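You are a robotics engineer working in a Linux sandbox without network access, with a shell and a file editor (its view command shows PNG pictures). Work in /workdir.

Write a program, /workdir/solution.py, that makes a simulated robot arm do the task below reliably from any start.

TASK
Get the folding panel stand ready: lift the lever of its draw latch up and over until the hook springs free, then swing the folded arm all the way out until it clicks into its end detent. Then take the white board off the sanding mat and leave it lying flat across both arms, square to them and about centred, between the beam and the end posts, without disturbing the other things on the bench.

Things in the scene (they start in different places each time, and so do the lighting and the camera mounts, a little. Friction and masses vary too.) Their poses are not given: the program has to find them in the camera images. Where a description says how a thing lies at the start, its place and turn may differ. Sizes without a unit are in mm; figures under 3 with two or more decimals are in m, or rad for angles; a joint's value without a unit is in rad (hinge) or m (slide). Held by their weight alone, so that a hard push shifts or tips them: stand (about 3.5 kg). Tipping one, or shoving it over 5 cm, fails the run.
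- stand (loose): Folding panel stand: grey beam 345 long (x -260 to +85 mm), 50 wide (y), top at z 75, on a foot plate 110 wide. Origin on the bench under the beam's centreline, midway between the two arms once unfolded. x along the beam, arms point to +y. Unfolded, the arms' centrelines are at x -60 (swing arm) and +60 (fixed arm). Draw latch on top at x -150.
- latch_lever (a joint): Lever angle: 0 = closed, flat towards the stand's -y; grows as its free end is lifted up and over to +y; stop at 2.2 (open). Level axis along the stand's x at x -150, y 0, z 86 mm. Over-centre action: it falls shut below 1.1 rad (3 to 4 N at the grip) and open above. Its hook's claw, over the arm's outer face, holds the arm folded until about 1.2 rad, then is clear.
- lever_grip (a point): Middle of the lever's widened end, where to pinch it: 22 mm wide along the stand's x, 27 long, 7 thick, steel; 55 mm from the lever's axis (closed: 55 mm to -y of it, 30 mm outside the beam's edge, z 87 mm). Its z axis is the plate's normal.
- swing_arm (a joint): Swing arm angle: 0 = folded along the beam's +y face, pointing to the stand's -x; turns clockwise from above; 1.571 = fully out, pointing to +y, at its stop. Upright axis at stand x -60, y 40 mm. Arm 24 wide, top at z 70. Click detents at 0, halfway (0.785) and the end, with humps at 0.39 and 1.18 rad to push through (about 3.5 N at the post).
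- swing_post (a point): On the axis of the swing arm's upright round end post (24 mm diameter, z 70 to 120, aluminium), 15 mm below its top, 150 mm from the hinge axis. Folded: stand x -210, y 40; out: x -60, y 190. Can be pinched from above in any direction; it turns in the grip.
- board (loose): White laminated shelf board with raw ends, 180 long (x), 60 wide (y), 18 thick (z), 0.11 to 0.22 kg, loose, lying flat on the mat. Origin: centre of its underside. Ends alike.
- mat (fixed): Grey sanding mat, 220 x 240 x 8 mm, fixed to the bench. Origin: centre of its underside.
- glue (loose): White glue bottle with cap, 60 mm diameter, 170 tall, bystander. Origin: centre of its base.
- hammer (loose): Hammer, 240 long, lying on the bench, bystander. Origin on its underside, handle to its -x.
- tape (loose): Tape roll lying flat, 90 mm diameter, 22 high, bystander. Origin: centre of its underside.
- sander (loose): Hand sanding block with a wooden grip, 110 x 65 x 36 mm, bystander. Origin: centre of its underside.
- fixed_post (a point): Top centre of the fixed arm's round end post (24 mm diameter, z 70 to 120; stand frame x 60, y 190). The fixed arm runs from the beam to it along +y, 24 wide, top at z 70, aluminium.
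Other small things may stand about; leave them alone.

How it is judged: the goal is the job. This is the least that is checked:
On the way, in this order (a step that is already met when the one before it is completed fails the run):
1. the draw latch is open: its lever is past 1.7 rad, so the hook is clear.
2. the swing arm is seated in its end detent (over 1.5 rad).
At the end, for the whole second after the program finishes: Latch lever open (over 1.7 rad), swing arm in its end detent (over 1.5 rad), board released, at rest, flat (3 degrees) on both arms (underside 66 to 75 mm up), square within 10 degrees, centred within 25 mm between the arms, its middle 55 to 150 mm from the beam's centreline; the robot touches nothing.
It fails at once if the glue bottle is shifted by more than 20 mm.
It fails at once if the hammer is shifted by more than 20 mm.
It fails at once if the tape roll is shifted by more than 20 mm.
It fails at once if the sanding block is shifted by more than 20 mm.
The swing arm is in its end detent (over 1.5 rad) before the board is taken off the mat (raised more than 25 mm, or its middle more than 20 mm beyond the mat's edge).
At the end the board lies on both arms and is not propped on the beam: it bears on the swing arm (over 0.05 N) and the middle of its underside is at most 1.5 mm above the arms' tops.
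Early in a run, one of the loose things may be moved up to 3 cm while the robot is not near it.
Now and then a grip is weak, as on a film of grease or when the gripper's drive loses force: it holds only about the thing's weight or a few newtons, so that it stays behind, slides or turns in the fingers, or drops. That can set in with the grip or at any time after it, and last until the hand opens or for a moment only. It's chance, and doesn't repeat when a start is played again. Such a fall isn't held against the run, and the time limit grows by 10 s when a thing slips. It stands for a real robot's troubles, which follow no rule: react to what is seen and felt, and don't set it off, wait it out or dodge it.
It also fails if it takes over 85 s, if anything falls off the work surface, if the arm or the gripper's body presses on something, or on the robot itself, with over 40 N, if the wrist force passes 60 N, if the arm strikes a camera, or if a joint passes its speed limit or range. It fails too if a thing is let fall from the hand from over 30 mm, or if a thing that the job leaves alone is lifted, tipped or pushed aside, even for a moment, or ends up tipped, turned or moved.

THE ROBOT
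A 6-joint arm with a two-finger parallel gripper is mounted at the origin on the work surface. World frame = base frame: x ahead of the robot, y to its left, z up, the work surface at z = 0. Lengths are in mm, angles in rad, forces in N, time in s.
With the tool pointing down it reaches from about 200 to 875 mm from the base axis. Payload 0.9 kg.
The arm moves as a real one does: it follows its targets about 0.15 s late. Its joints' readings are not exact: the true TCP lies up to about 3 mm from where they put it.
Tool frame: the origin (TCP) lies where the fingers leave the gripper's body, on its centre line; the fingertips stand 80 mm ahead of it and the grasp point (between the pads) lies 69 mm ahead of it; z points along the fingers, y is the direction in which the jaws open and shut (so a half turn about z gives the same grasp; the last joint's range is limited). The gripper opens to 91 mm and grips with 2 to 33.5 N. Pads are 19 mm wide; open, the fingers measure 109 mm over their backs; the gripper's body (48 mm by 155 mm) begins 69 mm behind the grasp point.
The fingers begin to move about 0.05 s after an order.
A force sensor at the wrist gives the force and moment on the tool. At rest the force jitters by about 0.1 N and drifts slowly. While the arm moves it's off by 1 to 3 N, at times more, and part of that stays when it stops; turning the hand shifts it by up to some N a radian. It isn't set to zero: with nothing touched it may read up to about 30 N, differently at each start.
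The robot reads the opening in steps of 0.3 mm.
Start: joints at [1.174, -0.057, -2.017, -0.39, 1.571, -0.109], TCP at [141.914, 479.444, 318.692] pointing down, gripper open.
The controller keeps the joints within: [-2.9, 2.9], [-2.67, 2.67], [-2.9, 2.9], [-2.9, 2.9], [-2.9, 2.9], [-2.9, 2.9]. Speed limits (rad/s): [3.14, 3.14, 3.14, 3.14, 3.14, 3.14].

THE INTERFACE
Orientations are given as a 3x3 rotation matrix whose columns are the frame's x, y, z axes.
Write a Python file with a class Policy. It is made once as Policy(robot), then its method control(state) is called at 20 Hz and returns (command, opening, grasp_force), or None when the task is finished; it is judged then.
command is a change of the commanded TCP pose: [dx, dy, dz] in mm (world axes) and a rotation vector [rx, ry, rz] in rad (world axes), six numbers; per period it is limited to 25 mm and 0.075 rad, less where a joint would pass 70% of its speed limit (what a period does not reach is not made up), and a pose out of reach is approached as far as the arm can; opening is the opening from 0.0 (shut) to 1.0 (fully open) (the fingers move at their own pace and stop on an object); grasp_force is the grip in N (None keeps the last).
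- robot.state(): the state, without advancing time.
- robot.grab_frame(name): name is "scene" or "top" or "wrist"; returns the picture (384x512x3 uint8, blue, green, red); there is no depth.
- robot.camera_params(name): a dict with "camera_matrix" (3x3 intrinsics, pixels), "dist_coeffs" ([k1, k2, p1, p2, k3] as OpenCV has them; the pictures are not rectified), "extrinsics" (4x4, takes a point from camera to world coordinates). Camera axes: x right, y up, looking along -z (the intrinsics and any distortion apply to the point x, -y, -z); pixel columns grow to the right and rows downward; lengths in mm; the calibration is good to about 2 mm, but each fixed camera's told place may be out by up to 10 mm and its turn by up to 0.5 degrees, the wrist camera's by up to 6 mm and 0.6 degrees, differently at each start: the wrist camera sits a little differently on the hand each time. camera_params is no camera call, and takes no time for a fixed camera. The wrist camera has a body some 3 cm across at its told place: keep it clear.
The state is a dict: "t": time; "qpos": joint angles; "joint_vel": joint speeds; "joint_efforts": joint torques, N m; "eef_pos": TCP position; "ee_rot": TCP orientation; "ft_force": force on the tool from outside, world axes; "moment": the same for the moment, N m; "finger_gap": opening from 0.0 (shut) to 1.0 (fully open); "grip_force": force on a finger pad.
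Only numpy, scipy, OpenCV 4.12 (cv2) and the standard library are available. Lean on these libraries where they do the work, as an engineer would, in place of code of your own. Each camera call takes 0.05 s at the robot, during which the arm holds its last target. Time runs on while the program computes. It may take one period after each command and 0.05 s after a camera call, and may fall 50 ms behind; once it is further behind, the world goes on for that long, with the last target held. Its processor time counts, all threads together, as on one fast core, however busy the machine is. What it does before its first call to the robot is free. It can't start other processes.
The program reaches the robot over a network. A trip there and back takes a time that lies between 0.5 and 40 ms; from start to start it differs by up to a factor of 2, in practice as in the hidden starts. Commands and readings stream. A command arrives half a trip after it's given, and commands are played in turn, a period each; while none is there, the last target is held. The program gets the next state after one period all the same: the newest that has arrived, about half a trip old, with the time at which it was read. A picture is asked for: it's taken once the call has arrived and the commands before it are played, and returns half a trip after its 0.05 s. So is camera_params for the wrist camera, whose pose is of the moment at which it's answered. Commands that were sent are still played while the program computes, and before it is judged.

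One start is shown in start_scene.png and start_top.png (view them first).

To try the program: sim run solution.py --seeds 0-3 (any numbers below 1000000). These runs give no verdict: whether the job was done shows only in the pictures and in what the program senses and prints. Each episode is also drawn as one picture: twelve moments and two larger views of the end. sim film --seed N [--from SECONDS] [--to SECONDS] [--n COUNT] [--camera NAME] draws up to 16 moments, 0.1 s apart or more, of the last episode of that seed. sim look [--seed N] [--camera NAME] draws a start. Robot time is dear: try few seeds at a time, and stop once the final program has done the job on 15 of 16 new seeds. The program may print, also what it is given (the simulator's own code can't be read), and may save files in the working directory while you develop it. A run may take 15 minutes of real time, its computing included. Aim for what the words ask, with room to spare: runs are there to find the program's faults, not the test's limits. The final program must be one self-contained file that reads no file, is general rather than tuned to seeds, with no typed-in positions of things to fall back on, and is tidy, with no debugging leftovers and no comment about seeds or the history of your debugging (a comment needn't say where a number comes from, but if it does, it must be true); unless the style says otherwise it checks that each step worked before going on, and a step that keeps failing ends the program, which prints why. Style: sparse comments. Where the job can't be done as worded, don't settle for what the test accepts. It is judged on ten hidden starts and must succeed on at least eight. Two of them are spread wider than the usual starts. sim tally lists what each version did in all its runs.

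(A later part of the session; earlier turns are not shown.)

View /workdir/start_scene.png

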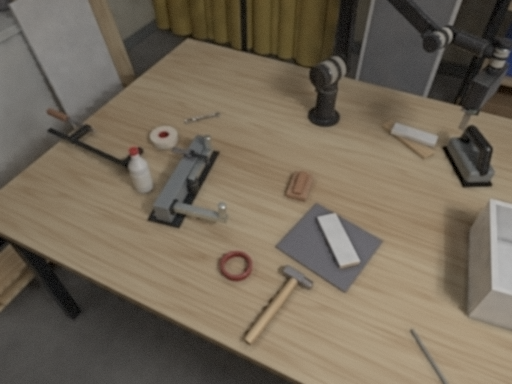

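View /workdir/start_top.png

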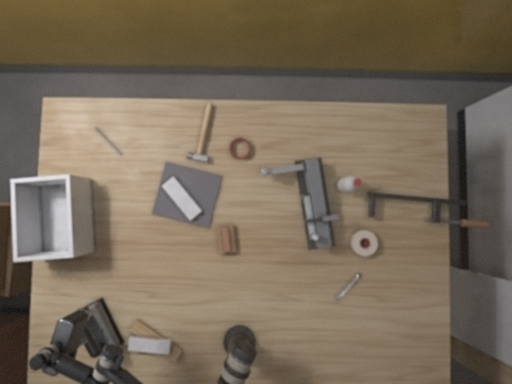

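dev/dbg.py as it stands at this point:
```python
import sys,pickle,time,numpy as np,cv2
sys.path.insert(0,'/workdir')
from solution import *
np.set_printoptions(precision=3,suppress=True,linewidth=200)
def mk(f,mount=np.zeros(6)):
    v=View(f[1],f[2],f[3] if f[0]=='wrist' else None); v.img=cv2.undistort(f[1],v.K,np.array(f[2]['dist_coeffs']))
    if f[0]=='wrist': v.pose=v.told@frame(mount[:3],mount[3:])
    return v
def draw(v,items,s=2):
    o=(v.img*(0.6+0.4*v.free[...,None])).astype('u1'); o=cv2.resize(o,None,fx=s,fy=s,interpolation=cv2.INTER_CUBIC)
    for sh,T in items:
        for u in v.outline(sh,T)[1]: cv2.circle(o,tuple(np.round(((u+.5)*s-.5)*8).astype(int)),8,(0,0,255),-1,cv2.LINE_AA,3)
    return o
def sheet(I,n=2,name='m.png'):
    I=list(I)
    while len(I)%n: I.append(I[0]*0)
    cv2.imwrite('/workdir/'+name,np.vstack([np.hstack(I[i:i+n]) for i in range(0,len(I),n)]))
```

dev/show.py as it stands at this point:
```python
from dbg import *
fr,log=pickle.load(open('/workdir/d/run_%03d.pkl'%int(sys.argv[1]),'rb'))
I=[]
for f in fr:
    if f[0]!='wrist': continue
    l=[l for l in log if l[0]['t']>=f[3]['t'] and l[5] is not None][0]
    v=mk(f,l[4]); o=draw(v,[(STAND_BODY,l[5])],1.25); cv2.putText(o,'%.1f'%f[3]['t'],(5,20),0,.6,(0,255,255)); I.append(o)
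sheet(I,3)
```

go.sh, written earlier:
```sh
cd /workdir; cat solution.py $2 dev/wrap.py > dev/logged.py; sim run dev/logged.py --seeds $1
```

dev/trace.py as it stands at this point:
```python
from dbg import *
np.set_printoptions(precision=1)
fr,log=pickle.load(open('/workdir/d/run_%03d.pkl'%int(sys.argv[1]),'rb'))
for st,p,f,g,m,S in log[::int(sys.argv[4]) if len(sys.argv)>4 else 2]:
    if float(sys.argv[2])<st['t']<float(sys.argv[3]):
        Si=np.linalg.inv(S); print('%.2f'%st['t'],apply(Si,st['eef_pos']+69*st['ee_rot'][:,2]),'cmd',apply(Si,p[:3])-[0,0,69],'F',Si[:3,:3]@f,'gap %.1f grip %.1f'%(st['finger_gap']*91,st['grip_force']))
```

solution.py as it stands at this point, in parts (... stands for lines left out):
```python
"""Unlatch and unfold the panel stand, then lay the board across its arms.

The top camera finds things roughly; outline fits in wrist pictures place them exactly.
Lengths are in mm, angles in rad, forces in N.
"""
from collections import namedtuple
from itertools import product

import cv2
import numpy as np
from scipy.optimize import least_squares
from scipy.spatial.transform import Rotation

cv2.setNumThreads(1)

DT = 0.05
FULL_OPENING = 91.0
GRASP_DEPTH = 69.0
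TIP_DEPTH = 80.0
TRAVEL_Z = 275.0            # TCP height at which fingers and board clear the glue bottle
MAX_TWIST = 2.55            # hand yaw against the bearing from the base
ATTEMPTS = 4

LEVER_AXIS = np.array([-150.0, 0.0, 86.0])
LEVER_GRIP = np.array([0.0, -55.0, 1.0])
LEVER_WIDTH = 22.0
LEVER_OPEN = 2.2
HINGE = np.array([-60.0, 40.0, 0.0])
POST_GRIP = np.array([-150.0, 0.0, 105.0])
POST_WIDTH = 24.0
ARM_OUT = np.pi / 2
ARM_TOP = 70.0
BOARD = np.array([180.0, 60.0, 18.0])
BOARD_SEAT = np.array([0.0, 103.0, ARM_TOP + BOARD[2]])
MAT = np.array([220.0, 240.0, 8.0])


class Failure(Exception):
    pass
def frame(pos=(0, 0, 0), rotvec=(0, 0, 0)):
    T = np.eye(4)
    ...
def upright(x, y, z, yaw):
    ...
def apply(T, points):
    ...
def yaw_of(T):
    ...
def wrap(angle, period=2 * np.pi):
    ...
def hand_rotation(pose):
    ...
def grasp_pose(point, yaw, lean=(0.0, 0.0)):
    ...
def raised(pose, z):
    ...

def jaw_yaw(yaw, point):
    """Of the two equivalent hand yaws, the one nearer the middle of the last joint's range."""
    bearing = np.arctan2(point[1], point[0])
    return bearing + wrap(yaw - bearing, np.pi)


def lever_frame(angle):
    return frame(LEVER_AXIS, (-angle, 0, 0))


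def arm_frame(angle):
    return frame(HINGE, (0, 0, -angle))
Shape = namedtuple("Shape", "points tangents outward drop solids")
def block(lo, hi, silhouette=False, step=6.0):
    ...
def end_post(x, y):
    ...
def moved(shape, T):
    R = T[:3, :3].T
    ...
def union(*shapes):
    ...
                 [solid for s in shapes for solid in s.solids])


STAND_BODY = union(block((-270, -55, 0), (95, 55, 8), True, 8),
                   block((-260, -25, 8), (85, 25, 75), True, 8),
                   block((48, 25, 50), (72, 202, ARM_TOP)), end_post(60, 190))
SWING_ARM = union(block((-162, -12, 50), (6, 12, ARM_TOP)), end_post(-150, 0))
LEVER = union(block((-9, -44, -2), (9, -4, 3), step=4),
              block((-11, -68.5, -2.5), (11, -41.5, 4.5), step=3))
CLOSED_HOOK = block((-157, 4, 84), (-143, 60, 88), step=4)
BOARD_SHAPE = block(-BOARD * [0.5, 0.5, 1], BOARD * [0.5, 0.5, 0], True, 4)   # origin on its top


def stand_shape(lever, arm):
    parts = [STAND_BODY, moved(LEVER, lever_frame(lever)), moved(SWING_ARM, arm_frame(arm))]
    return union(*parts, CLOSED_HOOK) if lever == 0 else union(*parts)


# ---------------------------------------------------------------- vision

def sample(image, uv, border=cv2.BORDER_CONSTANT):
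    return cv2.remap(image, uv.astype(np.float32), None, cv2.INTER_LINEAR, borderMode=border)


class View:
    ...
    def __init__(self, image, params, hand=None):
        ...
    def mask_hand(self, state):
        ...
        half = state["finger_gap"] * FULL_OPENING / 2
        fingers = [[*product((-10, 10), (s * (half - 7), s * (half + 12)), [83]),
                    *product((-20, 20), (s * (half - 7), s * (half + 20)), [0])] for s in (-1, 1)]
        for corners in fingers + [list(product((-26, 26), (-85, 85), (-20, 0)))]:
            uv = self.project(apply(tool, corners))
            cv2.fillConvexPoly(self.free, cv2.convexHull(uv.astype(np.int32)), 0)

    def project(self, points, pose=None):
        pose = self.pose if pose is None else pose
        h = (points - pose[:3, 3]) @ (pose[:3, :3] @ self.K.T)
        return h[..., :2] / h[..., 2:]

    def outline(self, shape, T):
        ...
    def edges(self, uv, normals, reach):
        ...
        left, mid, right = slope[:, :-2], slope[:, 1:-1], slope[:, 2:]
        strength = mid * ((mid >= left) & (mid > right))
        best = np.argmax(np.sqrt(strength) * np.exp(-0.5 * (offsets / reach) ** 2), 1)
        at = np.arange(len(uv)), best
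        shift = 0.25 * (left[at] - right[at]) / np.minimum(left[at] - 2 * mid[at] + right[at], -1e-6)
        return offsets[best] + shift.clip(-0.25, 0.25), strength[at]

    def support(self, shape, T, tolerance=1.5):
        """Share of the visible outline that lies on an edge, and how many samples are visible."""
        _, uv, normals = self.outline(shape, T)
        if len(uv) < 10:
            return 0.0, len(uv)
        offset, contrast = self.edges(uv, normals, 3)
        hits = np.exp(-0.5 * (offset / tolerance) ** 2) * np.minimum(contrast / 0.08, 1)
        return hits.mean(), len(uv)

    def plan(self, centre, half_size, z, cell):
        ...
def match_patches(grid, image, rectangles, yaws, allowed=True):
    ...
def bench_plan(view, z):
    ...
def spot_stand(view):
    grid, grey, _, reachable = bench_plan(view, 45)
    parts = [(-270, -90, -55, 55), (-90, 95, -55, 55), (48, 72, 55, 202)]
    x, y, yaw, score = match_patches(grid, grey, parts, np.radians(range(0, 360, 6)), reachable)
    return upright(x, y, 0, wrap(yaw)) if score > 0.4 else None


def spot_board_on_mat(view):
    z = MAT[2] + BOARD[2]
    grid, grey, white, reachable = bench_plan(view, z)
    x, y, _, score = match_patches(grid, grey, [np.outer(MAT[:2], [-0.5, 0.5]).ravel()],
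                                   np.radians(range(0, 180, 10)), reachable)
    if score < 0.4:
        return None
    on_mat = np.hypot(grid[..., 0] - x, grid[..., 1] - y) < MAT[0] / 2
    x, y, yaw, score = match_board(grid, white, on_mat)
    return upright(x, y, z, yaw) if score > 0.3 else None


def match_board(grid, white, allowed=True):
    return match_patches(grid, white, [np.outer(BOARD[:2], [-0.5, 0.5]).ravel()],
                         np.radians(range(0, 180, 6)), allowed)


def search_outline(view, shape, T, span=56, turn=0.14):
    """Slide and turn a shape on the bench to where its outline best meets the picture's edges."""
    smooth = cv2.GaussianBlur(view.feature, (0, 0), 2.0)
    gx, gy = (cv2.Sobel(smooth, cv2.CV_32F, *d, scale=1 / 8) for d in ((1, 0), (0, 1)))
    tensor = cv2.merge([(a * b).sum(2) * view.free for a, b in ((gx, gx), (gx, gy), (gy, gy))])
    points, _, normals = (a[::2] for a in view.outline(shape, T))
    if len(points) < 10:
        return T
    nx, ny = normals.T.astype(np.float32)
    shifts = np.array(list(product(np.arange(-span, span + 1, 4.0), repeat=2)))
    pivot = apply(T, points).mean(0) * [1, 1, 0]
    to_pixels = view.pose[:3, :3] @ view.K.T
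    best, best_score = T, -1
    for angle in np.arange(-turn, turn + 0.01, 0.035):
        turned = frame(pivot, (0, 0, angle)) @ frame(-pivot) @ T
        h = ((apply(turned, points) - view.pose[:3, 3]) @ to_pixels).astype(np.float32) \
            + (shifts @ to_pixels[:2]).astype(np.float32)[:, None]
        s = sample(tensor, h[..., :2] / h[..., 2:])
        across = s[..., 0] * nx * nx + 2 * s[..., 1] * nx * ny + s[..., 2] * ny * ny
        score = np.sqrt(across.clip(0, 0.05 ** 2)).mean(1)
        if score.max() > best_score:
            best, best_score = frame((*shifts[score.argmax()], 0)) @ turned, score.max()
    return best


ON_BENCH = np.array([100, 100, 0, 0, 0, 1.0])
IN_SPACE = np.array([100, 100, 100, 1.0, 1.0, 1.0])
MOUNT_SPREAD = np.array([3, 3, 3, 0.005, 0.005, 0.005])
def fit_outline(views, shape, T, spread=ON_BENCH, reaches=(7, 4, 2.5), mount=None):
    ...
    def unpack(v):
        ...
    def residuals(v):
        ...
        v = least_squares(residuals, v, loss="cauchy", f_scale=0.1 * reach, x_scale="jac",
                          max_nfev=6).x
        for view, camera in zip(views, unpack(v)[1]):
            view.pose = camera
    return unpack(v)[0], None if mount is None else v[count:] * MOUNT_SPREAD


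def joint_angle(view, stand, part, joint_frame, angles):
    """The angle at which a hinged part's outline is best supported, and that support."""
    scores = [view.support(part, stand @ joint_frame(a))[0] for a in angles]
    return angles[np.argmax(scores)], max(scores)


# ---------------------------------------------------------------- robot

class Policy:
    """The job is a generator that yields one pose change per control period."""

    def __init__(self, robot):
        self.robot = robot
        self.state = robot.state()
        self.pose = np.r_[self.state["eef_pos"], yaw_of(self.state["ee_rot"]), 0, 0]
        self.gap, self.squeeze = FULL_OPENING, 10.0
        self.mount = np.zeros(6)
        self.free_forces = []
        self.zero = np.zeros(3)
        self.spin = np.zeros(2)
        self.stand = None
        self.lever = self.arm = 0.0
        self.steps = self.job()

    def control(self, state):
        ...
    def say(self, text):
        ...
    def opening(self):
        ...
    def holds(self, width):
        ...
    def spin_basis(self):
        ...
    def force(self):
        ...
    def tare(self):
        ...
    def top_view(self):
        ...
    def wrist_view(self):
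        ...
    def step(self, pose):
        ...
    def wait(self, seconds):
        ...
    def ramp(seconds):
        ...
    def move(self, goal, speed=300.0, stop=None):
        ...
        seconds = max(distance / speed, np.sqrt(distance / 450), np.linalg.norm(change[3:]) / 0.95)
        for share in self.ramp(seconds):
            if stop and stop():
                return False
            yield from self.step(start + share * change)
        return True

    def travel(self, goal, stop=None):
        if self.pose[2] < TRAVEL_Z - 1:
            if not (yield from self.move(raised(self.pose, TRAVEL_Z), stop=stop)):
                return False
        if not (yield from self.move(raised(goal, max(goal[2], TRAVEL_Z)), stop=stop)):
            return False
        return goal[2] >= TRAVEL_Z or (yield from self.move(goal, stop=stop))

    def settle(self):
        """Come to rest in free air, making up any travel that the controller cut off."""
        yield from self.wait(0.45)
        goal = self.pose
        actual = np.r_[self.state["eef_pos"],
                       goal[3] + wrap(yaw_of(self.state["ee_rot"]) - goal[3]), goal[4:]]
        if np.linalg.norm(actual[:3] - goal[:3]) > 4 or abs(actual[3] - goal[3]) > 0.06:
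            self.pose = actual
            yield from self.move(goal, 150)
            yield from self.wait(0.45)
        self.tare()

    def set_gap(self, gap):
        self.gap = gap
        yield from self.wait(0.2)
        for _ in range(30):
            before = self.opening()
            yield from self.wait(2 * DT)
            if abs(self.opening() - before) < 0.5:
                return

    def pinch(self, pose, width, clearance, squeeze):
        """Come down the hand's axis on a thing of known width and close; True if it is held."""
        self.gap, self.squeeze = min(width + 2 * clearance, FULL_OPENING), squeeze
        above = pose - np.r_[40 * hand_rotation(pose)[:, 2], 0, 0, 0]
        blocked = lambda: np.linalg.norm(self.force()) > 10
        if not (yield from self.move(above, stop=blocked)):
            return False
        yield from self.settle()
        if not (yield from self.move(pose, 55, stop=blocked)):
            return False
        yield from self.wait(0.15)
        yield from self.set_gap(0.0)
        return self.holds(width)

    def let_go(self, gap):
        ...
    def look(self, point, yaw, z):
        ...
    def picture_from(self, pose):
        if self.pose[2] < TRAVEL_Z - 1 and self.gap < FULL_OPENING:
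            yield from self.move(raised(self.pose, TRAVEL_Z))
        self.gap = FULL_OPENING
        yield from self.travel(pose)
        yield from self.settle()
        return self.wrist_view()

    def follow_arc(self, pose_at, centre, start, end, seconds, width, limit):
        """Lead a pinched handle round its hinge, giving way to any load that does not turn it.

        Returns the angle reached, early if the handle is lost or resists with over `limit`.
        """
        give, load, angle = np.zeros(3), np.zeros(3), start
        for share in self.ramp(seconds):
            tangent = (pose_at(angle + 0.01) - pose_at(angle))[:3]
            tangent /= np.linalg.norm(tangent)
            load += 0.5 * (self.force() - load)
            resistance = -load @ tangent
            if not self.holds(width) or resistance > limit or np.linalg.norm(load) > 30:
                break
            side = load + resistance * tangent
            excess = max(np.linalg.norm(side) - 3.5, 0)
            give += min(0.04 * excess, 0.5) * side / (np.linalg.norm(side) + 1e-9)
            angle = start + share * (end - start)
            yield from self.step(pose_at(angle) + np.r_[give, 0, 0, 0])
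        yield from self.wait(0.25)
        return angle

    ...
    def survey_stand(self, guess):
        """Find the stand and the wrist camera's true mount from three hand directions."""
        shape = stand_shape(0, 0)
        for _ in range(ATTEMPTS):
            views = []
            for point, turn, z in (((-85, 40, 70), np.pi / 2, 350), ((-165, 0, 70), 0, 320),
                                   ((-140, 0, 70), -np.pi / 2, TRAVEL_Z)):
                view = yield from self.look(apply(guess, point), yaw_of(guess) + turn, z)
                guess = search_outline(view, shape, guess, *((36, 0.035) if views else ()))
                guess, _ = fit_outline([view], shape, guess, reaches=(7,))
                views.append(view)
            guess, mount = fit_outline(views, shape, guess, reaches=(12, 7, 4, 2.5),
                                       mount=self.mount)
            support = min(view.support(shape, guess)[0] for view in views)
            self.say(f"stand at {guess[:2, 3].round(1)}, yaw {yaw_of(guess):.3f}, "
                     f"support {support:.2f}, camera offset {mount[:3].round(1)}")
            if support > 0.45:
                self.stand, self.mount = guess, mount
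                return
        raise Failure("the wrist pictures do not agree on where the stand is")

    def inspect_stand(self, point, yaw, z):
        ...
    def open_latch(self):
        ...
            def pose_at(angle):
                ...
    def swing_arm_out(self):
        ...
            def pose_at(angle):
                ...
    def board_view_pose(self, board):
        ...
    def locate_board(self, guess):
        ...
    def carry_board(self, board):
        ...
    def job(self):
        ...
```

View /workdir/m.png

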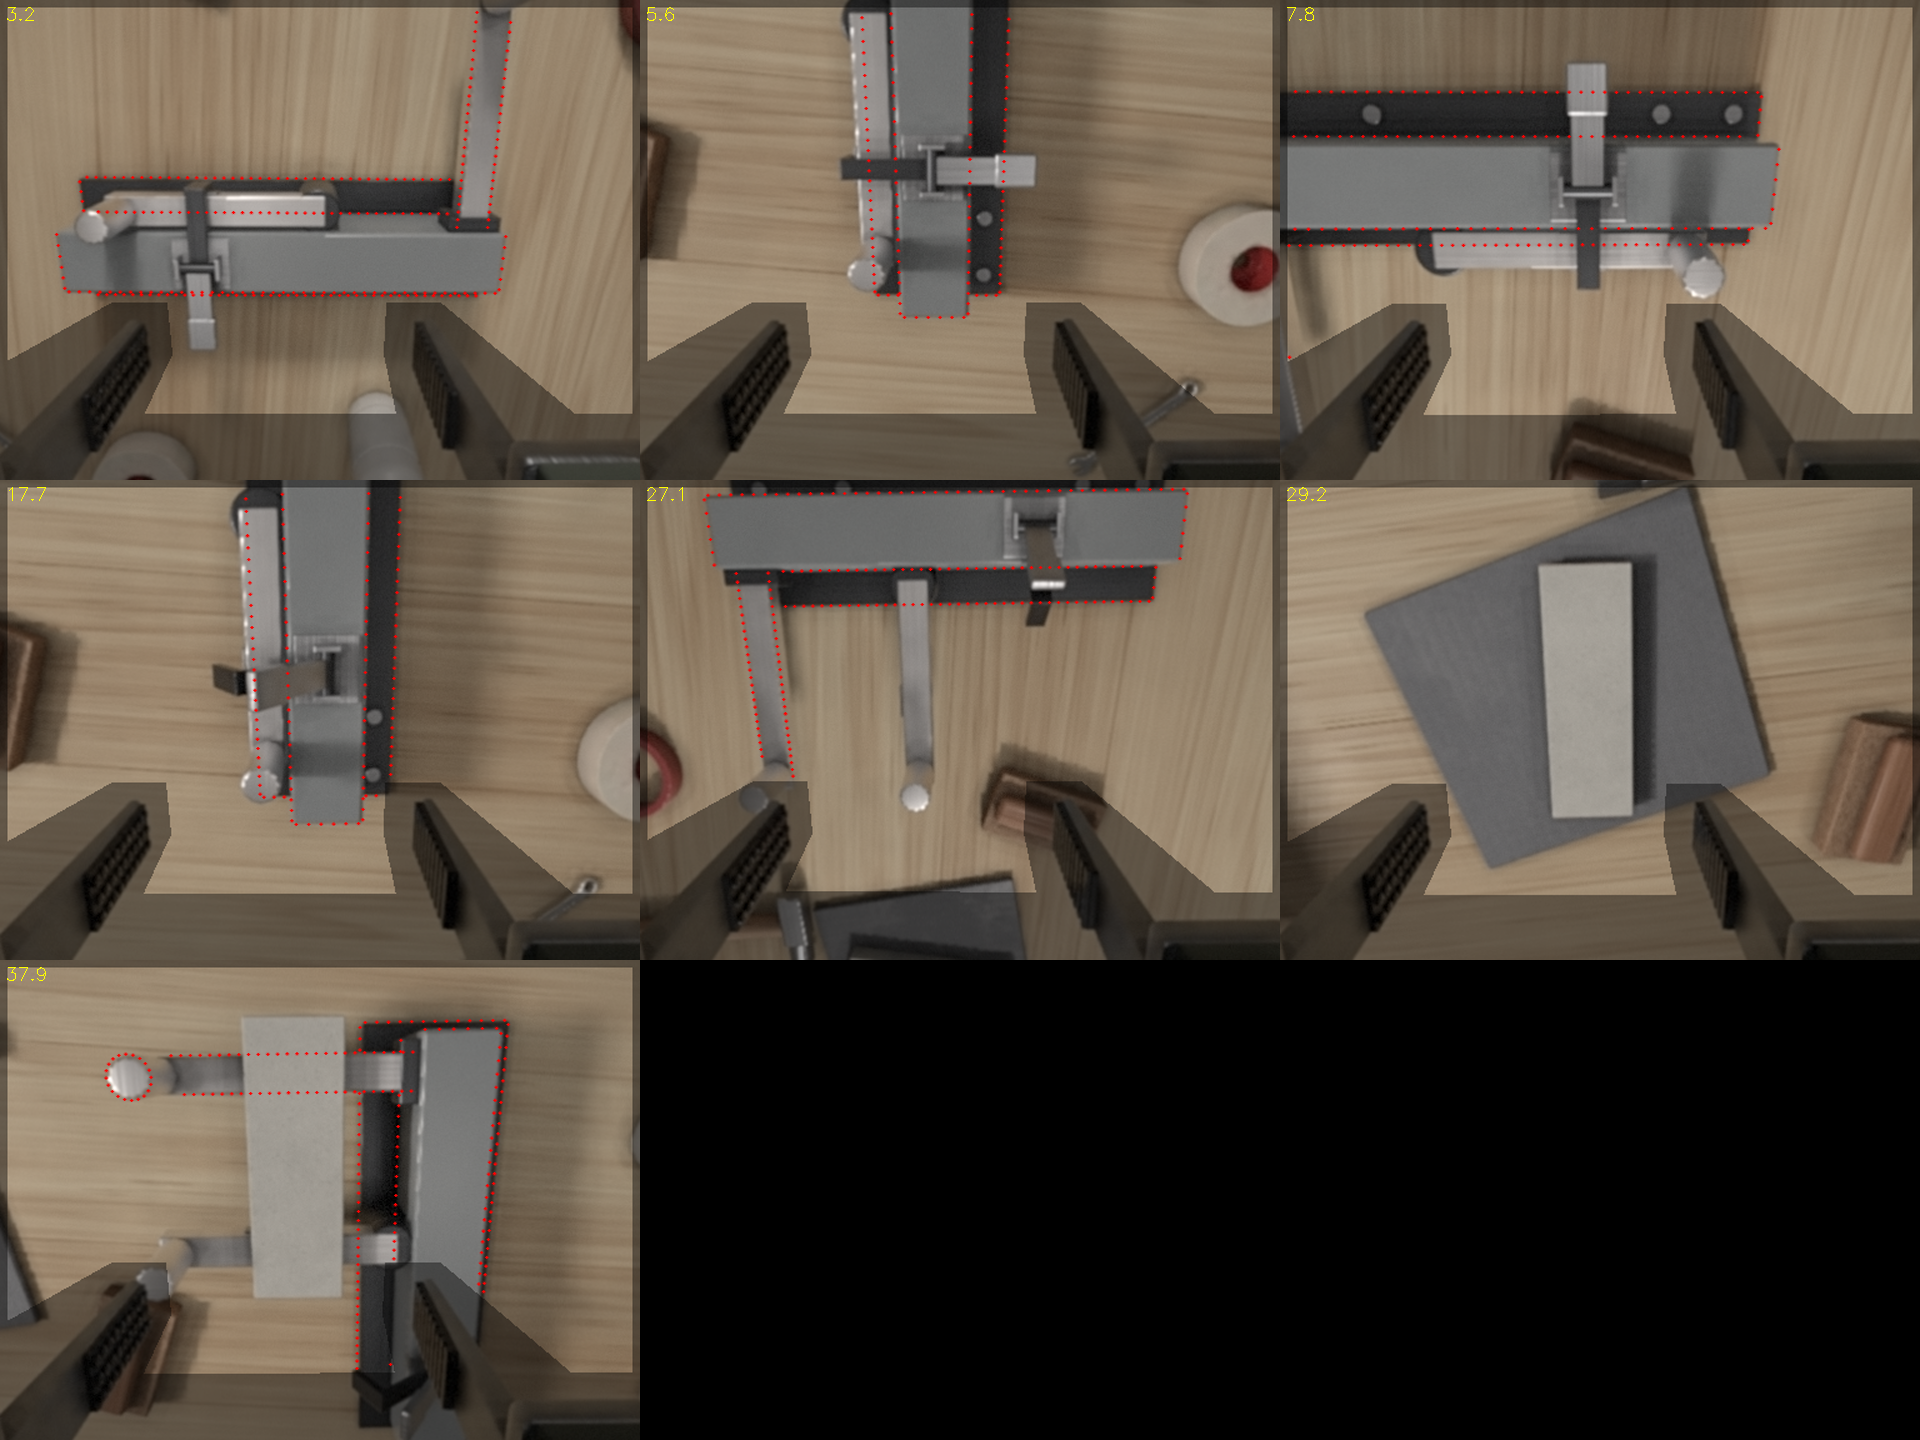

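```bash
cd /workdir; python3 - <<'E'
s=open('solution.py').read()
def rep(a,b):
    global s
    assert s.count(a)==1,a
    s=s.replace(a,b)
def between(a,b,new):
    global s
    i=s.index(a); j=s.index(b,i) if b else len(s)
    s=s[:i]+new+s[j:]
rep("from collections import namedtuple\n","from collections import namedtuple\nfrom functools import cached_property\n")
rep("ARM_TOP = 70.0\n","ARM_SEATED = 1.53\nARM_TOP = 70.0\n")
rep('''def lever_frame(''','''def tilt_of(T):
    """The level rotation vector that takes the vertical to T's z axis."""
    axis = np.cross([0, 0, 1], T[:3, 2])
    return axis * np.arccos(np.clip(T[2, 2], -1, 1)) / (np.linalg.norm(axis) + 1e-9)


def lever_frame(''')
between("LEVER = union(","BOARD_SHAPE =",'''CLOSED_LATCH = union(moved(union(block((-9, -44, -2), (9, -4, 3), step=4),
                                 block((-11, -68.5, -2.5), (11, -41.5, 4.5), step=3)),
                           lever_frame(0)),
                     block((-157, 4, 84), (-143, 60, 88), step=4))
OPEN_LATCH = moved(union(block((-9, -44, -3), (9, -4, 2), step=4),
                         block((-11, -68.5, -4.5), (11, -41.5, 2.5), step=3)),
                   lever_frame(LEVER_OPEN) @ frame(rotvec=(0, np.pi, 0)))
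''')
between("def stand_shape","# ---------------------------------------------------------------- vision",'''def stand_shape(latch_open, arm):
    return union(STAND_BODY, OPEN_LATCH if latch_open else CLOSED_LATCH,
                 moved(SWING_ARM, arm_frame(arm)))


''')
rep('''    def project(self''','''    @cached_property
    def gradient_tensor(self):
        smooth = cv2.GaussianBlur(self.feature, (0, 0), 2.0)
        gx, gy = (cv2.Sobel(smooth, cv2.CV_32F, *d, scale=1 / 8) for d in ((1, 0), (0, 1)))
        return cv2.merge([(a * b).sum(2) * self.free for a, b in ((gx, gx), (gx, gy), (gy, gy))])

    def project(self''')
between("    smooth = cv2.GaussianBlur(view.feature","    points, _, normals = (a[::2]","")
rep("sample(tensor,","sample(view.gradient_tensor,")
between("    def support(self","    def plan(",'''    def support(self, shape, T):
        """The share of a shape's visible outline that lies on an edge."""
        _, uv, normals = self.outline(shape, T)
        if len(uv) < 10:
            return 0.0
        offset, contrast = self.edges(uv, normals, 3)
        return np.mean(np.exp(-0.5 * (offset / 1.5) ** 2) * np.minimum(contrast / 0.08, 1))

''')
between("def spot_board_on_mat","def search_outline",'''def spot_mat(view):
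    grid, grey, _, reachable = bench_plan(view, MAT[2])
    x, y, yaw, score = match_patches(grid, grey, [centred(MAT)], np.radians(range(0, 180, 6)),
                                     reachable)
    return upright(x, y, 0, yaw) if score > 0.4 else None


def centred(size):
    return np.outer(size[:2], [-0.5, 0.5]).ravel()


def match_board(grid, white, allowed=True):
    x, y, yaw, score = match_patches(grid, white, [centred(BOARD)], np.radians(range(0, 180, 6)),
                                     allowed)
    return upright(x, y, grid[0, 0, 2], yaw) if score > 0.2 else None


def spot_board(view, first_view, mat):
    """The board among whatever is white on the mat, or has turned white since the first picture."""
    z = MAT[2] + BOARD[2]
    grid, _, white, reachable = bench_plan(view, z)
    on_mat = np.all(abs(apply(np.linalg.inv(mat), grid)[..., :2]) < MAT[:2] / 2 + 30, axis=2)
    before = bench_plan(first_view, z)[2] * ~on_mat
    return match_board(grid, np.maximum(white - before, 0), reachable)


''')
between("def joint_angle","# ---------------------------------------------------------------- robot",'''def detect_board(view, guess):
    """The board's pose in space from one wrist picture, or None."""
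    grid, _, white = view.plan(guess[:2, 3], 240, guess[2, 3], 5.0)
    patch = match_board(grid, white)
    if patch is None:
        return None
    eye = view.pose[:3, 3]
    best, best_support = None, 0.55
    for z, pitch in ((guess[2, 3], 0), (BOARD[2], 0), (BOARD_SEAT[2], 0),
                     (40, 0.25), (40, -0.25), (65, 0.55), (65, -0.55)):
        centre = eye + (patch[:3, 3] - eye) * (eye[2] - z) / (eye[2] - patch[2, 3])
        board = upright(*centre, yaw_of(patch)) @ frame(rotvec=(0, pitch, 0))
        board = search_outline(view, BOARD_SHAPE, board, 20, 0.07)
        board, _ = fit_outline([view], BOARD_SHAPE, board, IN_SPACE, (10, 6, 3))
        support = view.support(BOARD_SHAPE, board)
        if support > best_support and 5 < board[2, 3] < 160:
            best, best_support = board, support
        if best_support > 0.85:
            break
    return best


''')
rep('''        self.stand = None
        self.lever = self.arm = 0.0
''','''        self.home = self.pose
        self.first_view = self.stand = self.mat = None
        self.latch_open, self.arm = False, 0.0
''')
between("    def settle(self)","    def set_gap",'''    def settle(self):
        """Come to rest in free air and take the hand's real pose as the commanded one."""
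        goal = self.pose
        for _ in range(2):
            yield from self.wait(0.5)
            yaw = yaw_of(frame(rotvec=(*goal[4:], 0))[:3, :3].T @ self.state["ee_rot"])
            self.pose = np.r_[self.state["eef_pos"], goal[3] + wrap(yaw - goal[3]), goal[4:]]
            if np.linalg.norm((self.pose - goal)[:4] * [1, 1, 1, 100]) < 6:
                break
            yield from self.move(goal, 150)
        self.tare()

''')
between("    def pinch(self","    def look(",'''    def pinch(self, pose, width, squeeze):
        """Come down the hand's axis on a thing of known width and close; True if it is held."""
        self.gap, self.squeeze = width + FINGER_ROOM, squeeze
        axis = np.r_[hand_rotation(pose)[:, 2], 0, 0, 0]
        above = pose - 40 * axis
        yield from self.travel(raised(above, TRAVEL_Z))
        if not (yield from self.move(above, 200, lambda: self.force()[2] > 12)):
            return False
        yield from self.settle()
        if not (yield from self.move(pose, 50, lambda: np.linalg.norm(self.force()) > 8)):
            return False
        yield from self.wait(0.3)
        if self.force()[2] > 3:
            yield from self.move(pose - 4 * axis)
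        yield from self.set_gap(0.0)
        return self.holds(width)

    def let_go(self, width):
        yield from self.set_gap(width + FINGER_ROOM)
        yield from self.move(self.pose - np.r_[45 * hand_rotation(self.pose)[:, 2], 0, 0, 0], 120)
        yield from self.move(raised(self.pose, max(self.pose[2], TRAVEL_Z)))
        self.gap = FULL_OPENING

''')
rep("TRAVEL_Z = 275.0 ","FINGER_ROOM = 24.0\nTRAVEL_Z = 275.0 ")
between("        if self.pose[2] < TRAVEL_Z - 1 and self.gap","        yield from self.travel(pose)","")
between("    def travel(self","    def settle",'''    def travel(self, goal, stop=None):
        """Go to a pose at or above travelling height, rising to that height first."""
        if self.pose[2] < TRAVEL_Z - 5:
            if not (yield from self.move(raised(self.pose, TRAVEL_Z), 200, stop)):
                return False
        return (yield from self.move(goal, stop=stop))

''')
rep("pose_at, centre, start","pose_at, start")
rep("stand_shape(0, 0)","stand_shape(False, 0)")
between("            support = min(view.support(shape, guess)[0]",None,'''            if min(view.support(shape, guess) for view in views) > 0.5:
                self.stand, self.mount = guess, mount
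                self.say(f"stand at {guess[:2, 3].round(1)}, yaw {yaw_of(guess):.3f}")
                return
            self.say("the wrist pictures disagree about the stand")
        raise Failure("the stand cannot be located")

    def inspect_stand(self, point, yaw, z):
        """Update the stand's pose, latch and arm angle from one wrist picture."""
        view = yield from self.look(apply(self.stand, point), yaw, z)
        stand = search_outline(view, STAND_BODY, self.stand, 16, 0.07)
        stand, _ = fit_outline([view], STAND_BODY, stand)
        self.latch_open = view.support(CLOSED_LATCH, stand) < max(
            view.support(OPEN_LATCH, stand), 0.35)
        angles = np.arange(0, ARM_OUT + 0.05, 0.015)
        self.arm = max(angles, key=lambda a: view.support(SWING_ARM, stand @ arm_frame(a)))
        shape = stand_shape(self.latch_open, self.arm)
        stand, _ = fit_outline([view], shape, stand, reaches=(3, 2.5))
        if view.support(shape, stand) > 0.4:
            self.stand = stand
        self.say(f"latch {'open' if self.latch_open else 'closed'}, arm at {self.arm:.2f}")

    def open_latch(self):
        def pose_at(angle):
            yaw = jaw_yaw(yaw_of(self.stand) - np.pi / 2, apply(self.stand, LEVER_AXIS))
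            return grasp_pose(apply(self.stand @ lever_frame(angle), LEVER_GRIP), yaw)

        for _ in range(ATTEMPTS):
            if (yield from self.pinch(pose_at(0), LEVER_WIDTH, 13.0)):
                angle = yield from self.follow_arc(pose_at, 0, LEVER_OPEN - 0.12, 3.5,
                                                   LEVER_WIDTH, 18)
                self.say(f"lever led to {angle:.2f}")
            yield from self.let_go(LEVER_WIDTH)
            yield from self.inspect_stand((-150, 0, 70), self.pose[3], 310)
            if self.latch_open:
                return
        raise Failure("the latch does not open")

    def swing_arm_out(self):
        def pose_at(angle):
            half_way = jaw_yaw(yaw_of(self.stand) - ARM_OUT / 2, apply(self.stand, HINGE))
            return grasp_pose(apply(self.stand @ arm_frame(angle), POST_GRIP),
                              half_way + ARM_OUT / 2 - angle)

        for _ in range(ATTEMPTS):
            if (yield from self.pinch(pose_at(self.arm), POST_WIDTH, 10.0)):
                angle = yield from self.follow_arc(pose_at, self.arm, ARM_OUT,
                                                   1 + 2 * (ARM_OUT - self.arm), POST_WIDTH, 13)
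                self.say(f"arm led to {angle:.2f}")
            yield from self.let_go(POST_WIDTH)
            yield from self.inspect_stand((-80, 90, 70), self.pose[3], 370)
            if self.arm > ARM_SEATED:
                return
        raise Failure("the swing arm does not reach its end detent")

    # ---- the board

    def view_board(self, board, z):
        """A picture from straight above the board, where its top hides its sides."""
        yaw = jaw_yaw(yaw_of(board), board[:3, 3])
        back = 15 * np.array([np.cos(yaw), np.sin(yaw)])
        return (yield from self.picture_from(np.r_[board[:2, 3] - back, z, yaw, 0, 0]))

    def laid_flat(self, view, board):
        """The board's pose refitted as lying on the bench, mat or arms; None if it does not."""
        on_mat = np.all(abs(apply(np.linalg.inv(self.mat), board[:3, 3])[:2]) < MAT[:2] / 2)
        for z in (BOARD[2] + MAT[2] * on_mat, BOARD_SEAT[2]):
            if abs(board[2, 3] - z) < 9 and np.linalg.norm(tilt_of(board)) < 0.06:
                flat = upright(*board[:2, 3], z, yaw_of(board))
                return fit_outline([view], BOARD_SHAPE, flat, reaches=(5, 3))[0]
        return None

    def locate_board(self, guess):
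        """The board's pose from wrist pictures taken near a guess, or None."""
        first = yield from self.view_board(guess, max(guess[2, 3] + 230, 300))
        board = detect_board(first, guess)
        if board is None:
            return None
        flat = self.laid_flat(first, board)
        if flat is not None and np.linalg.norm((board - guess)[:2, 3]) < 25:
            return flat
        second = yield from self.view_board(board, max(board[2, 3] + 200, TRAVEL_Z))
        board = detect_board(second, board)
        if board is None:
            return None
        flat = self.laid_flat(second, board)
        return board if flat is None else flat

    def find_board(self, guess):
        for _ in range(3):
            board = None if guess is None else (yield from self.locate_board(guess))
            if board is not None:
                self.say(f"board at {board[:3, 3].round(1)}, yaw {yaw_of(board):.2f}, "
                         f"tilt {np.linalg.norm(tilt_of(board)):.2f}")
                return board
            self.say("searching the whole bench for the board")
            yield from self.travel(self.home)
            yield from self.settle()
            guess = spot_board(self.top_view(), self.first_view, self.mat)
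        raise Failure("the board cannot be found lying on a broad face")

    def seated(self, board):
        local = np.linalg.inv(self.stand) @ board
        return (np.all(abs(local[:3, 3] - BOARD_SEAT) < [12, 18, 1])
                and abs(wrap(yaw_of(local), np.pi)) < 0.08
                and np.linalg.norm(tilt_of(local)) < 0.03)

    def carry_board(self, board):
        """Take the board to its seat. Returns its likely pose, and whether it was set down."""
        def lost():
            return not self.holds(BOARD[1])

        def lower_to(z, speed, load):
            return self.move(raised(seat, z), speed, lambda: lost() or self.force()[2] > load)

        tilt = tilt_of(board)
        if np.linalg.norm(tilt) > 0.9:
            raise Failure("the board leans too steeply to be picked up")
        grip = np.array([0, 0, TIP_DEPTH - GRASP_DEPTH + 3 - BOARD[2]])
        yaw = jaw_yaw(yaw_of(frame(rotvec=-tilt) @ board), board[:3, 3])
        point = apply(self.stand, BOARD_SEAT + grip)
        seat = grasp_pose(point, jaw_yaw(yaw_of(self.stand), point))

        if not (yield from self.pinch(grasp_pose(apply(board, grip), yaw, tilt[:2]), BOARD[1], 30.0)):
            yield from self.let_go(BOARD[1])
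            return board, False
        if (yield from self.travel(raised(seat, TRAVEL_Z), lost)):
            yield from self.wait(0.2)
            self.tare()
            if (yield from lower_to(seat[2] + 14, 100, 10)):
                yield from self.settle()
                yield from lower_to(seat[2] - 7, 13, 4)
        set_down = not lost()
        if set_down:
            likely = self.stand @ frame(BOARD_SEAT)
        else:
            self.say("the board slipped from the fingers")
            likely = upright(*self.pose[:2], BOARD[2] + MAT[2], self.pose[3])
        yield from self.let_go(BOARD[1])
        return likely, set_down

    def place_board(self, guess):
        board = yield from self.find_board(guess)
        for _ in range(ATTEMPTS + 1):
            guess, set_down = yield from self.carry_board(board)
            board = yield from self.find_board(guess)
            if self.seated(board):
                return
        raise Failure("the board does not stay on the arms")

    def job(self):
        self.first_view = self.top_view()
        stand, self.mat = spot_stand(self.first_view), spot_mat(self.first_view)
        if stand is None or self.mat is None:
            raise Failure("the top camera does not show the stand and the mat")
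        board = spot_board(self.first_view, self.first_view, self.mat)
        yield from self.survey_stand(stand)
        yield from self.open_latch()
        yield from self.swing_arm_out()
        yield from self.place_board(board)
        yield from self.inspect_stand((-100, 60, 70), self.pose[3], 380)
        if not self.latch_open or self.arm < ARM_SEATED:
            raise Failure("the latch or the swing arm has been disturbed")
        self.say("done")
''')
open('solution.py','w').write(s)
E
cat > dev/stats.py <<'E'
from dbg import *
for n in sys.argv[1:]:
  fr,log=pickle.load(open('/workdir/d/run_%03d.pkl'%int(n),'rb'))
  print('run',n,'mount',log[-1][4])
  for f in fr:
    if f[0]!='wrist': continue
    l=[l for l in log if l[0]['t']>=f[3]['t'] and l[5] is not None][0]
    v=mk(f,l[4]); S=l[5]
    A=np.arange(0,1.62,.015); sc=np.array([v.support(SWING_ARM,S@arm_frame(a)) for a in A]); a=A[sc.argmax()]
    t='%5.1f body %.2f all %.2f closed %.2f(%d) open %.2f arm %.2f: %.2f / %.2f  S %s %.3f'%(f[3]['t'],v.support(STAND_BODY,S),v.support(stand_shape(f[3]['t']>12,a),S),v.support(CLOSED_LATCH,S),len(v.outline(CLOSED_LATCH,S)[0]),v.support(OPEN_LATCH,S),a,sc.max(),sc[abs(A-a)>.06].max(),S[:2,3].round(1),yaw_of(S))
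    if f[3]['t']>26:
        p=f[3]['eef_pos']; t0=time.time(); b=detect_board(v,upright(p[0],p[1],26,0))
        if b is not None: t+=' board %s tilt %s %.2f (%.2fs)'%(apply(np.linalg.inv(S),b[:3,3]).round(1),tilt_of(b)[:2],v.support(BOARD_SHAPE,b),time.time()-t0)
    print(t)
E
cd dev; export OMP_NUM_THREADS=1; python3 stats.py 1; sh go.sh 1-3
```

```text
run 1 mount [-3.016 -0.975 -4.949  0.003  0.007  0.016]
  3.2 body 0.69 all 0.77 closed 0.72(90) open 0.29 arm 0.00: 0.76 / 0.34  S [ 612.6 -207.1] 0.083
  5.6 body 0.68 all 0.81 closed 0.75(90) open 0.47 arm 0.00: 0.72 / 0.26  S [ 612.6 -207.1] 0.083
  7.8 body 0.76 all 0.83 closed 0.79(90) open 0.22 arm 0.01: 0.70 / 0.33  S [ 612.6 -207.1] 0.083
 17.7 body 0.72 all 0.77 closed 0.22(90) open 0.57 arm 0.00: 0.72 / 0.26  S [ 611.5 -207. ] 0.079
 27.1 body 0.79 all 0.76 closed 0.20(48) open 0.58 arm 1.56: 0.74 / 0.57  S [ 611.1 -206.5] 0.074 board [-80.4 113.7  81.3] tilt [-0.545 -0.079] 0.61 (0.49s)
 29.2 body 0.00 all 0.00 closed 0.00(0) open 0.00 arm 0.00: 0.00 / 0.00  S [ 611.1 -206.5] 0.074 board [-59.5 460.9  30.8] tilt [ 0.001 -0.005] 0.99 (0.15s)
 37.9 body 0.59 all 0.59 closed 0.00(6) open 0.00 arm 1.56: 0.52 / 0.30  S [ 611.1 -206.5] 0.074 board [ -1.7 -21.3  31.3] tilt [0.473 0.011] 0.83 (0.47s)
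seed 1: ran (42.91 s, 0.38 s of it while the program computed)
  peaks (forces smoothed over 0.04 s; joint_speed as a share of its limit): {'wrist_N': 10.51, 'joint_speed': 0.46}
  printed:
    /workdir/d/run_003.pkl
      7.8 s  stand at [ 676.1 -172.5], yaw 0.275
     14.7 s  lever led to 2.08
     16.7 s  latch open, arm at 0.01
     25.3 s  arm led to 1.57
     27.7 s  latch open, arm at 1.57
     29.8 s  board at [575.3 275.8  26. ], yaw 0.09, tilt 0.00
     40.3 s  board at [650.1 -70.2  88. ], yaw 0.26, tilt 0.00
     41.5 s  latch open, arm at 1.56
     41.5 s  done
seed 2: ran (46.45 s, 0.41 s of it while the program computed)
  peaks (forces smoothed over 0.04 s; joint_speed as a share of its limit): {'wrist_N': 9.75, 'joint_speed': 0.45}
  printed:
    /workdir/d/run_004.pkl
      7.8 s  stand at [ 643.  -163.9], yaw -0.113
     14.7 s  lever led to 2.08
     16.7 s  latch open, arm at 0.01
     25.3 s  arm led to 1.57
     27.7 s  latch open, arm at 1.57
     32.2 s  board at [602.9 353.3  26. ], yaw 1.96, tilt 0.00
     43.8 s  board at [652.6 -59.8  88. ], yaw 3.01, tilt 0.00
     45.0 s  latch open, arm at 0.00
     45.0 s  giving up: the latch or the swing arm has been disturbed
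seed 3: ran (44.14 s, 0.35 s of it while the program computed)
  peaks (forces smoothed over 0.04 s; joint_speed as a share of its limit): {'wrist_N': 11.66, 'joint_speed': 0.45}
  printed:
    /workdir/d/run_002.pkl
      7.8 s  stand at [ 678.6 -169.5], yaw 0.107
     14.7 s  lever led to 2.08
     16.6 s  latch open, arm at 0.01
     25.2 s  arm led to 1.57
     27.6 s  latch open, arm at 1.57
     30.9 s  board at [543.4 273.2  26. ], yaw 1.09, tilt 0.00
     41.5 s  board at [667.5 -66.3  88. ], yaw 0.09, tilt 0.00
     42.7 s  latch open, arm at 1.57
     42.7 s  done
seed 1 drawn, picture: /workdir/pics/film_5_1.png
seed 2 drawn, picture: /workdir/pics/film_5_2.png
seed 3 drawn, picture: /workdir/pics/film_5_3.png
3 run
```

```bash
cd /workdir/dev; export OMP_NUM_THREADS=1; python3 stats.py 2 3 4; python3 show.py 4
```

View /workdir/m.png

```text
run 2 mount [-0.562  1.872 -3.375  0.002  0.003  0.014]
  3.3 body 0.73 all 0.80 closed 0.79(90) open 0.29 arm 0.01: 0.69 / 0.37  S [ 678.6 -169.5] 0.107
  5.6 body 0.65 all 0.79 closed 0.75(90) open 0.48 arm 0.00: 0.67 / 0.23  S [ 678.6 -169.5] 0.107
  7.8 body 0.76 all 0.82 closed 0.75(90) open 0.30 arm 0.01: 0.70 / 0.30  S [ 678.6 -169.5] 0.107
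 16.6 body 0.77 all 0.80 closed 0.18(90) open 0.66 arm 0.01: 0.69 / 0.32  S [ 677.7 -169.3] 0.098
 27.6 body 0.78 all 0.77 closed 0.23(50) open 0.60 arm 1.57: 0.80 / 0.44  S [ 676.8 -169.6] 0.098 board [-56.1  -9.4  15.9] tilt [0.474 0.   ] 0.75 (0.53s)
 30.9 body 0.00 all 0.00 closed 0.00(0) open 0.00 arm 0.00: 0.00 / 0.00  S [ 676.8 -169.6] 0.098 board [-89.2 453.4  30.5] tilt [-0.002  0.002] 1.00 (0.17s)
 41.5 body 0.74 all 0.69 closed 0.22(16) open 0.00 arm 1.56: 0.51 / 0.29  S [ 676.8 -169.6] 0.098 board [  0.9 103.4  90.5] tilt [0.021 0.01 ] 0.99 (0.32s)
 42.7 body 0.87 all 0.75 closed 0.19(90) open 0.59 arm 1.57: 0.60 / 0.54  S [ 676.9 -168.9] 0.100 board [  0.2 103.3  89.6] tilt [ 0.077 -0.05 ] 0.97 (0.51s)
run 3 mount [ 3.876 -0.118 -4.672  0.003  0.001  0.014]
  3.2 body 0.69 all 0.72 closed 0.67(90) open 0.27 arm 0.00: 0.58 / 0.36  S [ 676.1 -172.5] 0.275
  5.5 body 0.66 all 0.79 closed 0.76(90) open 0.34 arm 0.01: 0.66 / 0.22  S [ 676.1 -172.5] 0.275
  7.8 body 0.69 all 0.77 closed 0.72(90) open 0.23 arm 0.01: 0.68 / 0.25  S [ 676.1 -172.5] 0.275
 16.7 body 0.64 all 0.71 closed 0.13(90) open 0.63 arm 0.01: 0.68 / 0.29  S [ 675.  -172.7] 0.264
 27.7 body 0.77 all 0.77 closed 0.17(52) open 0.58 arm 1.57: 0.83 / 0.39  S [ 674.5 -171.9] 0.260 board [110.6 124.5   9.9] tilt [0.318 0.124] 0.61 (0.56s)
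 29.8 body 0.00 all 0.00 closed 0.00(0) open 0.00 arm 0.00: 0.00 / 0.00  S [ 674.5 -171.9] 0.260 board [ 19.4 458.   29.2] tilt [0.002 0.017] 1.00 (0.18s)
 40.3 body 0.64 all 0.63 closed 0.23(18) open 0.00 arm 1.56: 0.60 / 0.34  S [ 674.5 -171.9] 0.260 board [  2.8 104.4  89.8] tilt [-0.015  0.019] 0.97 (0.28s)
 41.5 body 0.78 all 0.70 closed 0.15(90) open 0.56 arm 1.56: 0.59 / 0.43  S [ 675.  -172.1] 0.260 board [  0.4 110.   76.5] tilt [-0.196 -0.02 ] 0.97 (0.16s)
run 4 mount [-0.3   -2.499 -7.383 -0.002 -0.005  0.007]
  3.2 body 0.74 all 0.79 closed 0.68(90) open 0.33 arm 0.00: 0.76 / 0.36  S [ 643.  -163.9] -0.113
  5.5 body 0.67 all 0.82 closed 0.78(90) open 0.43 arm 0.00: 0.71 / 0.24  S [ 643.  -163.9] -0.113
  7.8 body 0.79 all 0.86 closed 0.79(90) open 0.19 arm 0.01: 0.72 / 0.35  S [ 643.  -163.9] -0.113
 16.7 body 0.80 all 0.82 closed 0.15(90) open 0.66 arm 0.01: 0.66 / 0.35  S [ 642.8 -163.5] -0.124
 27.7 body 0.79 all 0.78 closed 0.19(54) open 0.62 arm 1.57: 0.81 / 0.36  S [ 641.6 -163.9] -0.124
 32.2 body 0.00 all 0.00 closed 0.00(0) open 0.00 arm 0.00: 0.00 / 0.00  S [ 641.6 -163.9] -0.124 board [-101.6  508.5   31.1] tilt [0.001 0.02 ] 1.00 (0.20s)
 43.8 body 0.70 all 0.67 closed 0.24(14) open 0.00 arm 1.56: 0.55 / 0.28  S [ 641.6 -163.9] -0.124 board [ -1.3 104.   89.8] tilt [ 0.108 -0.055] 0.86 (0.17s)
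 45.0 body 0.88 all 0.76 closed 0.14(90) open 0.63 arm 0.00: 0.60 / 0.55  S [ 642.2 -163.5] -0.125 board [ -3.4 108.1  76.4] tilt [-0.047  0.034] 0.97 (0.16s)
```

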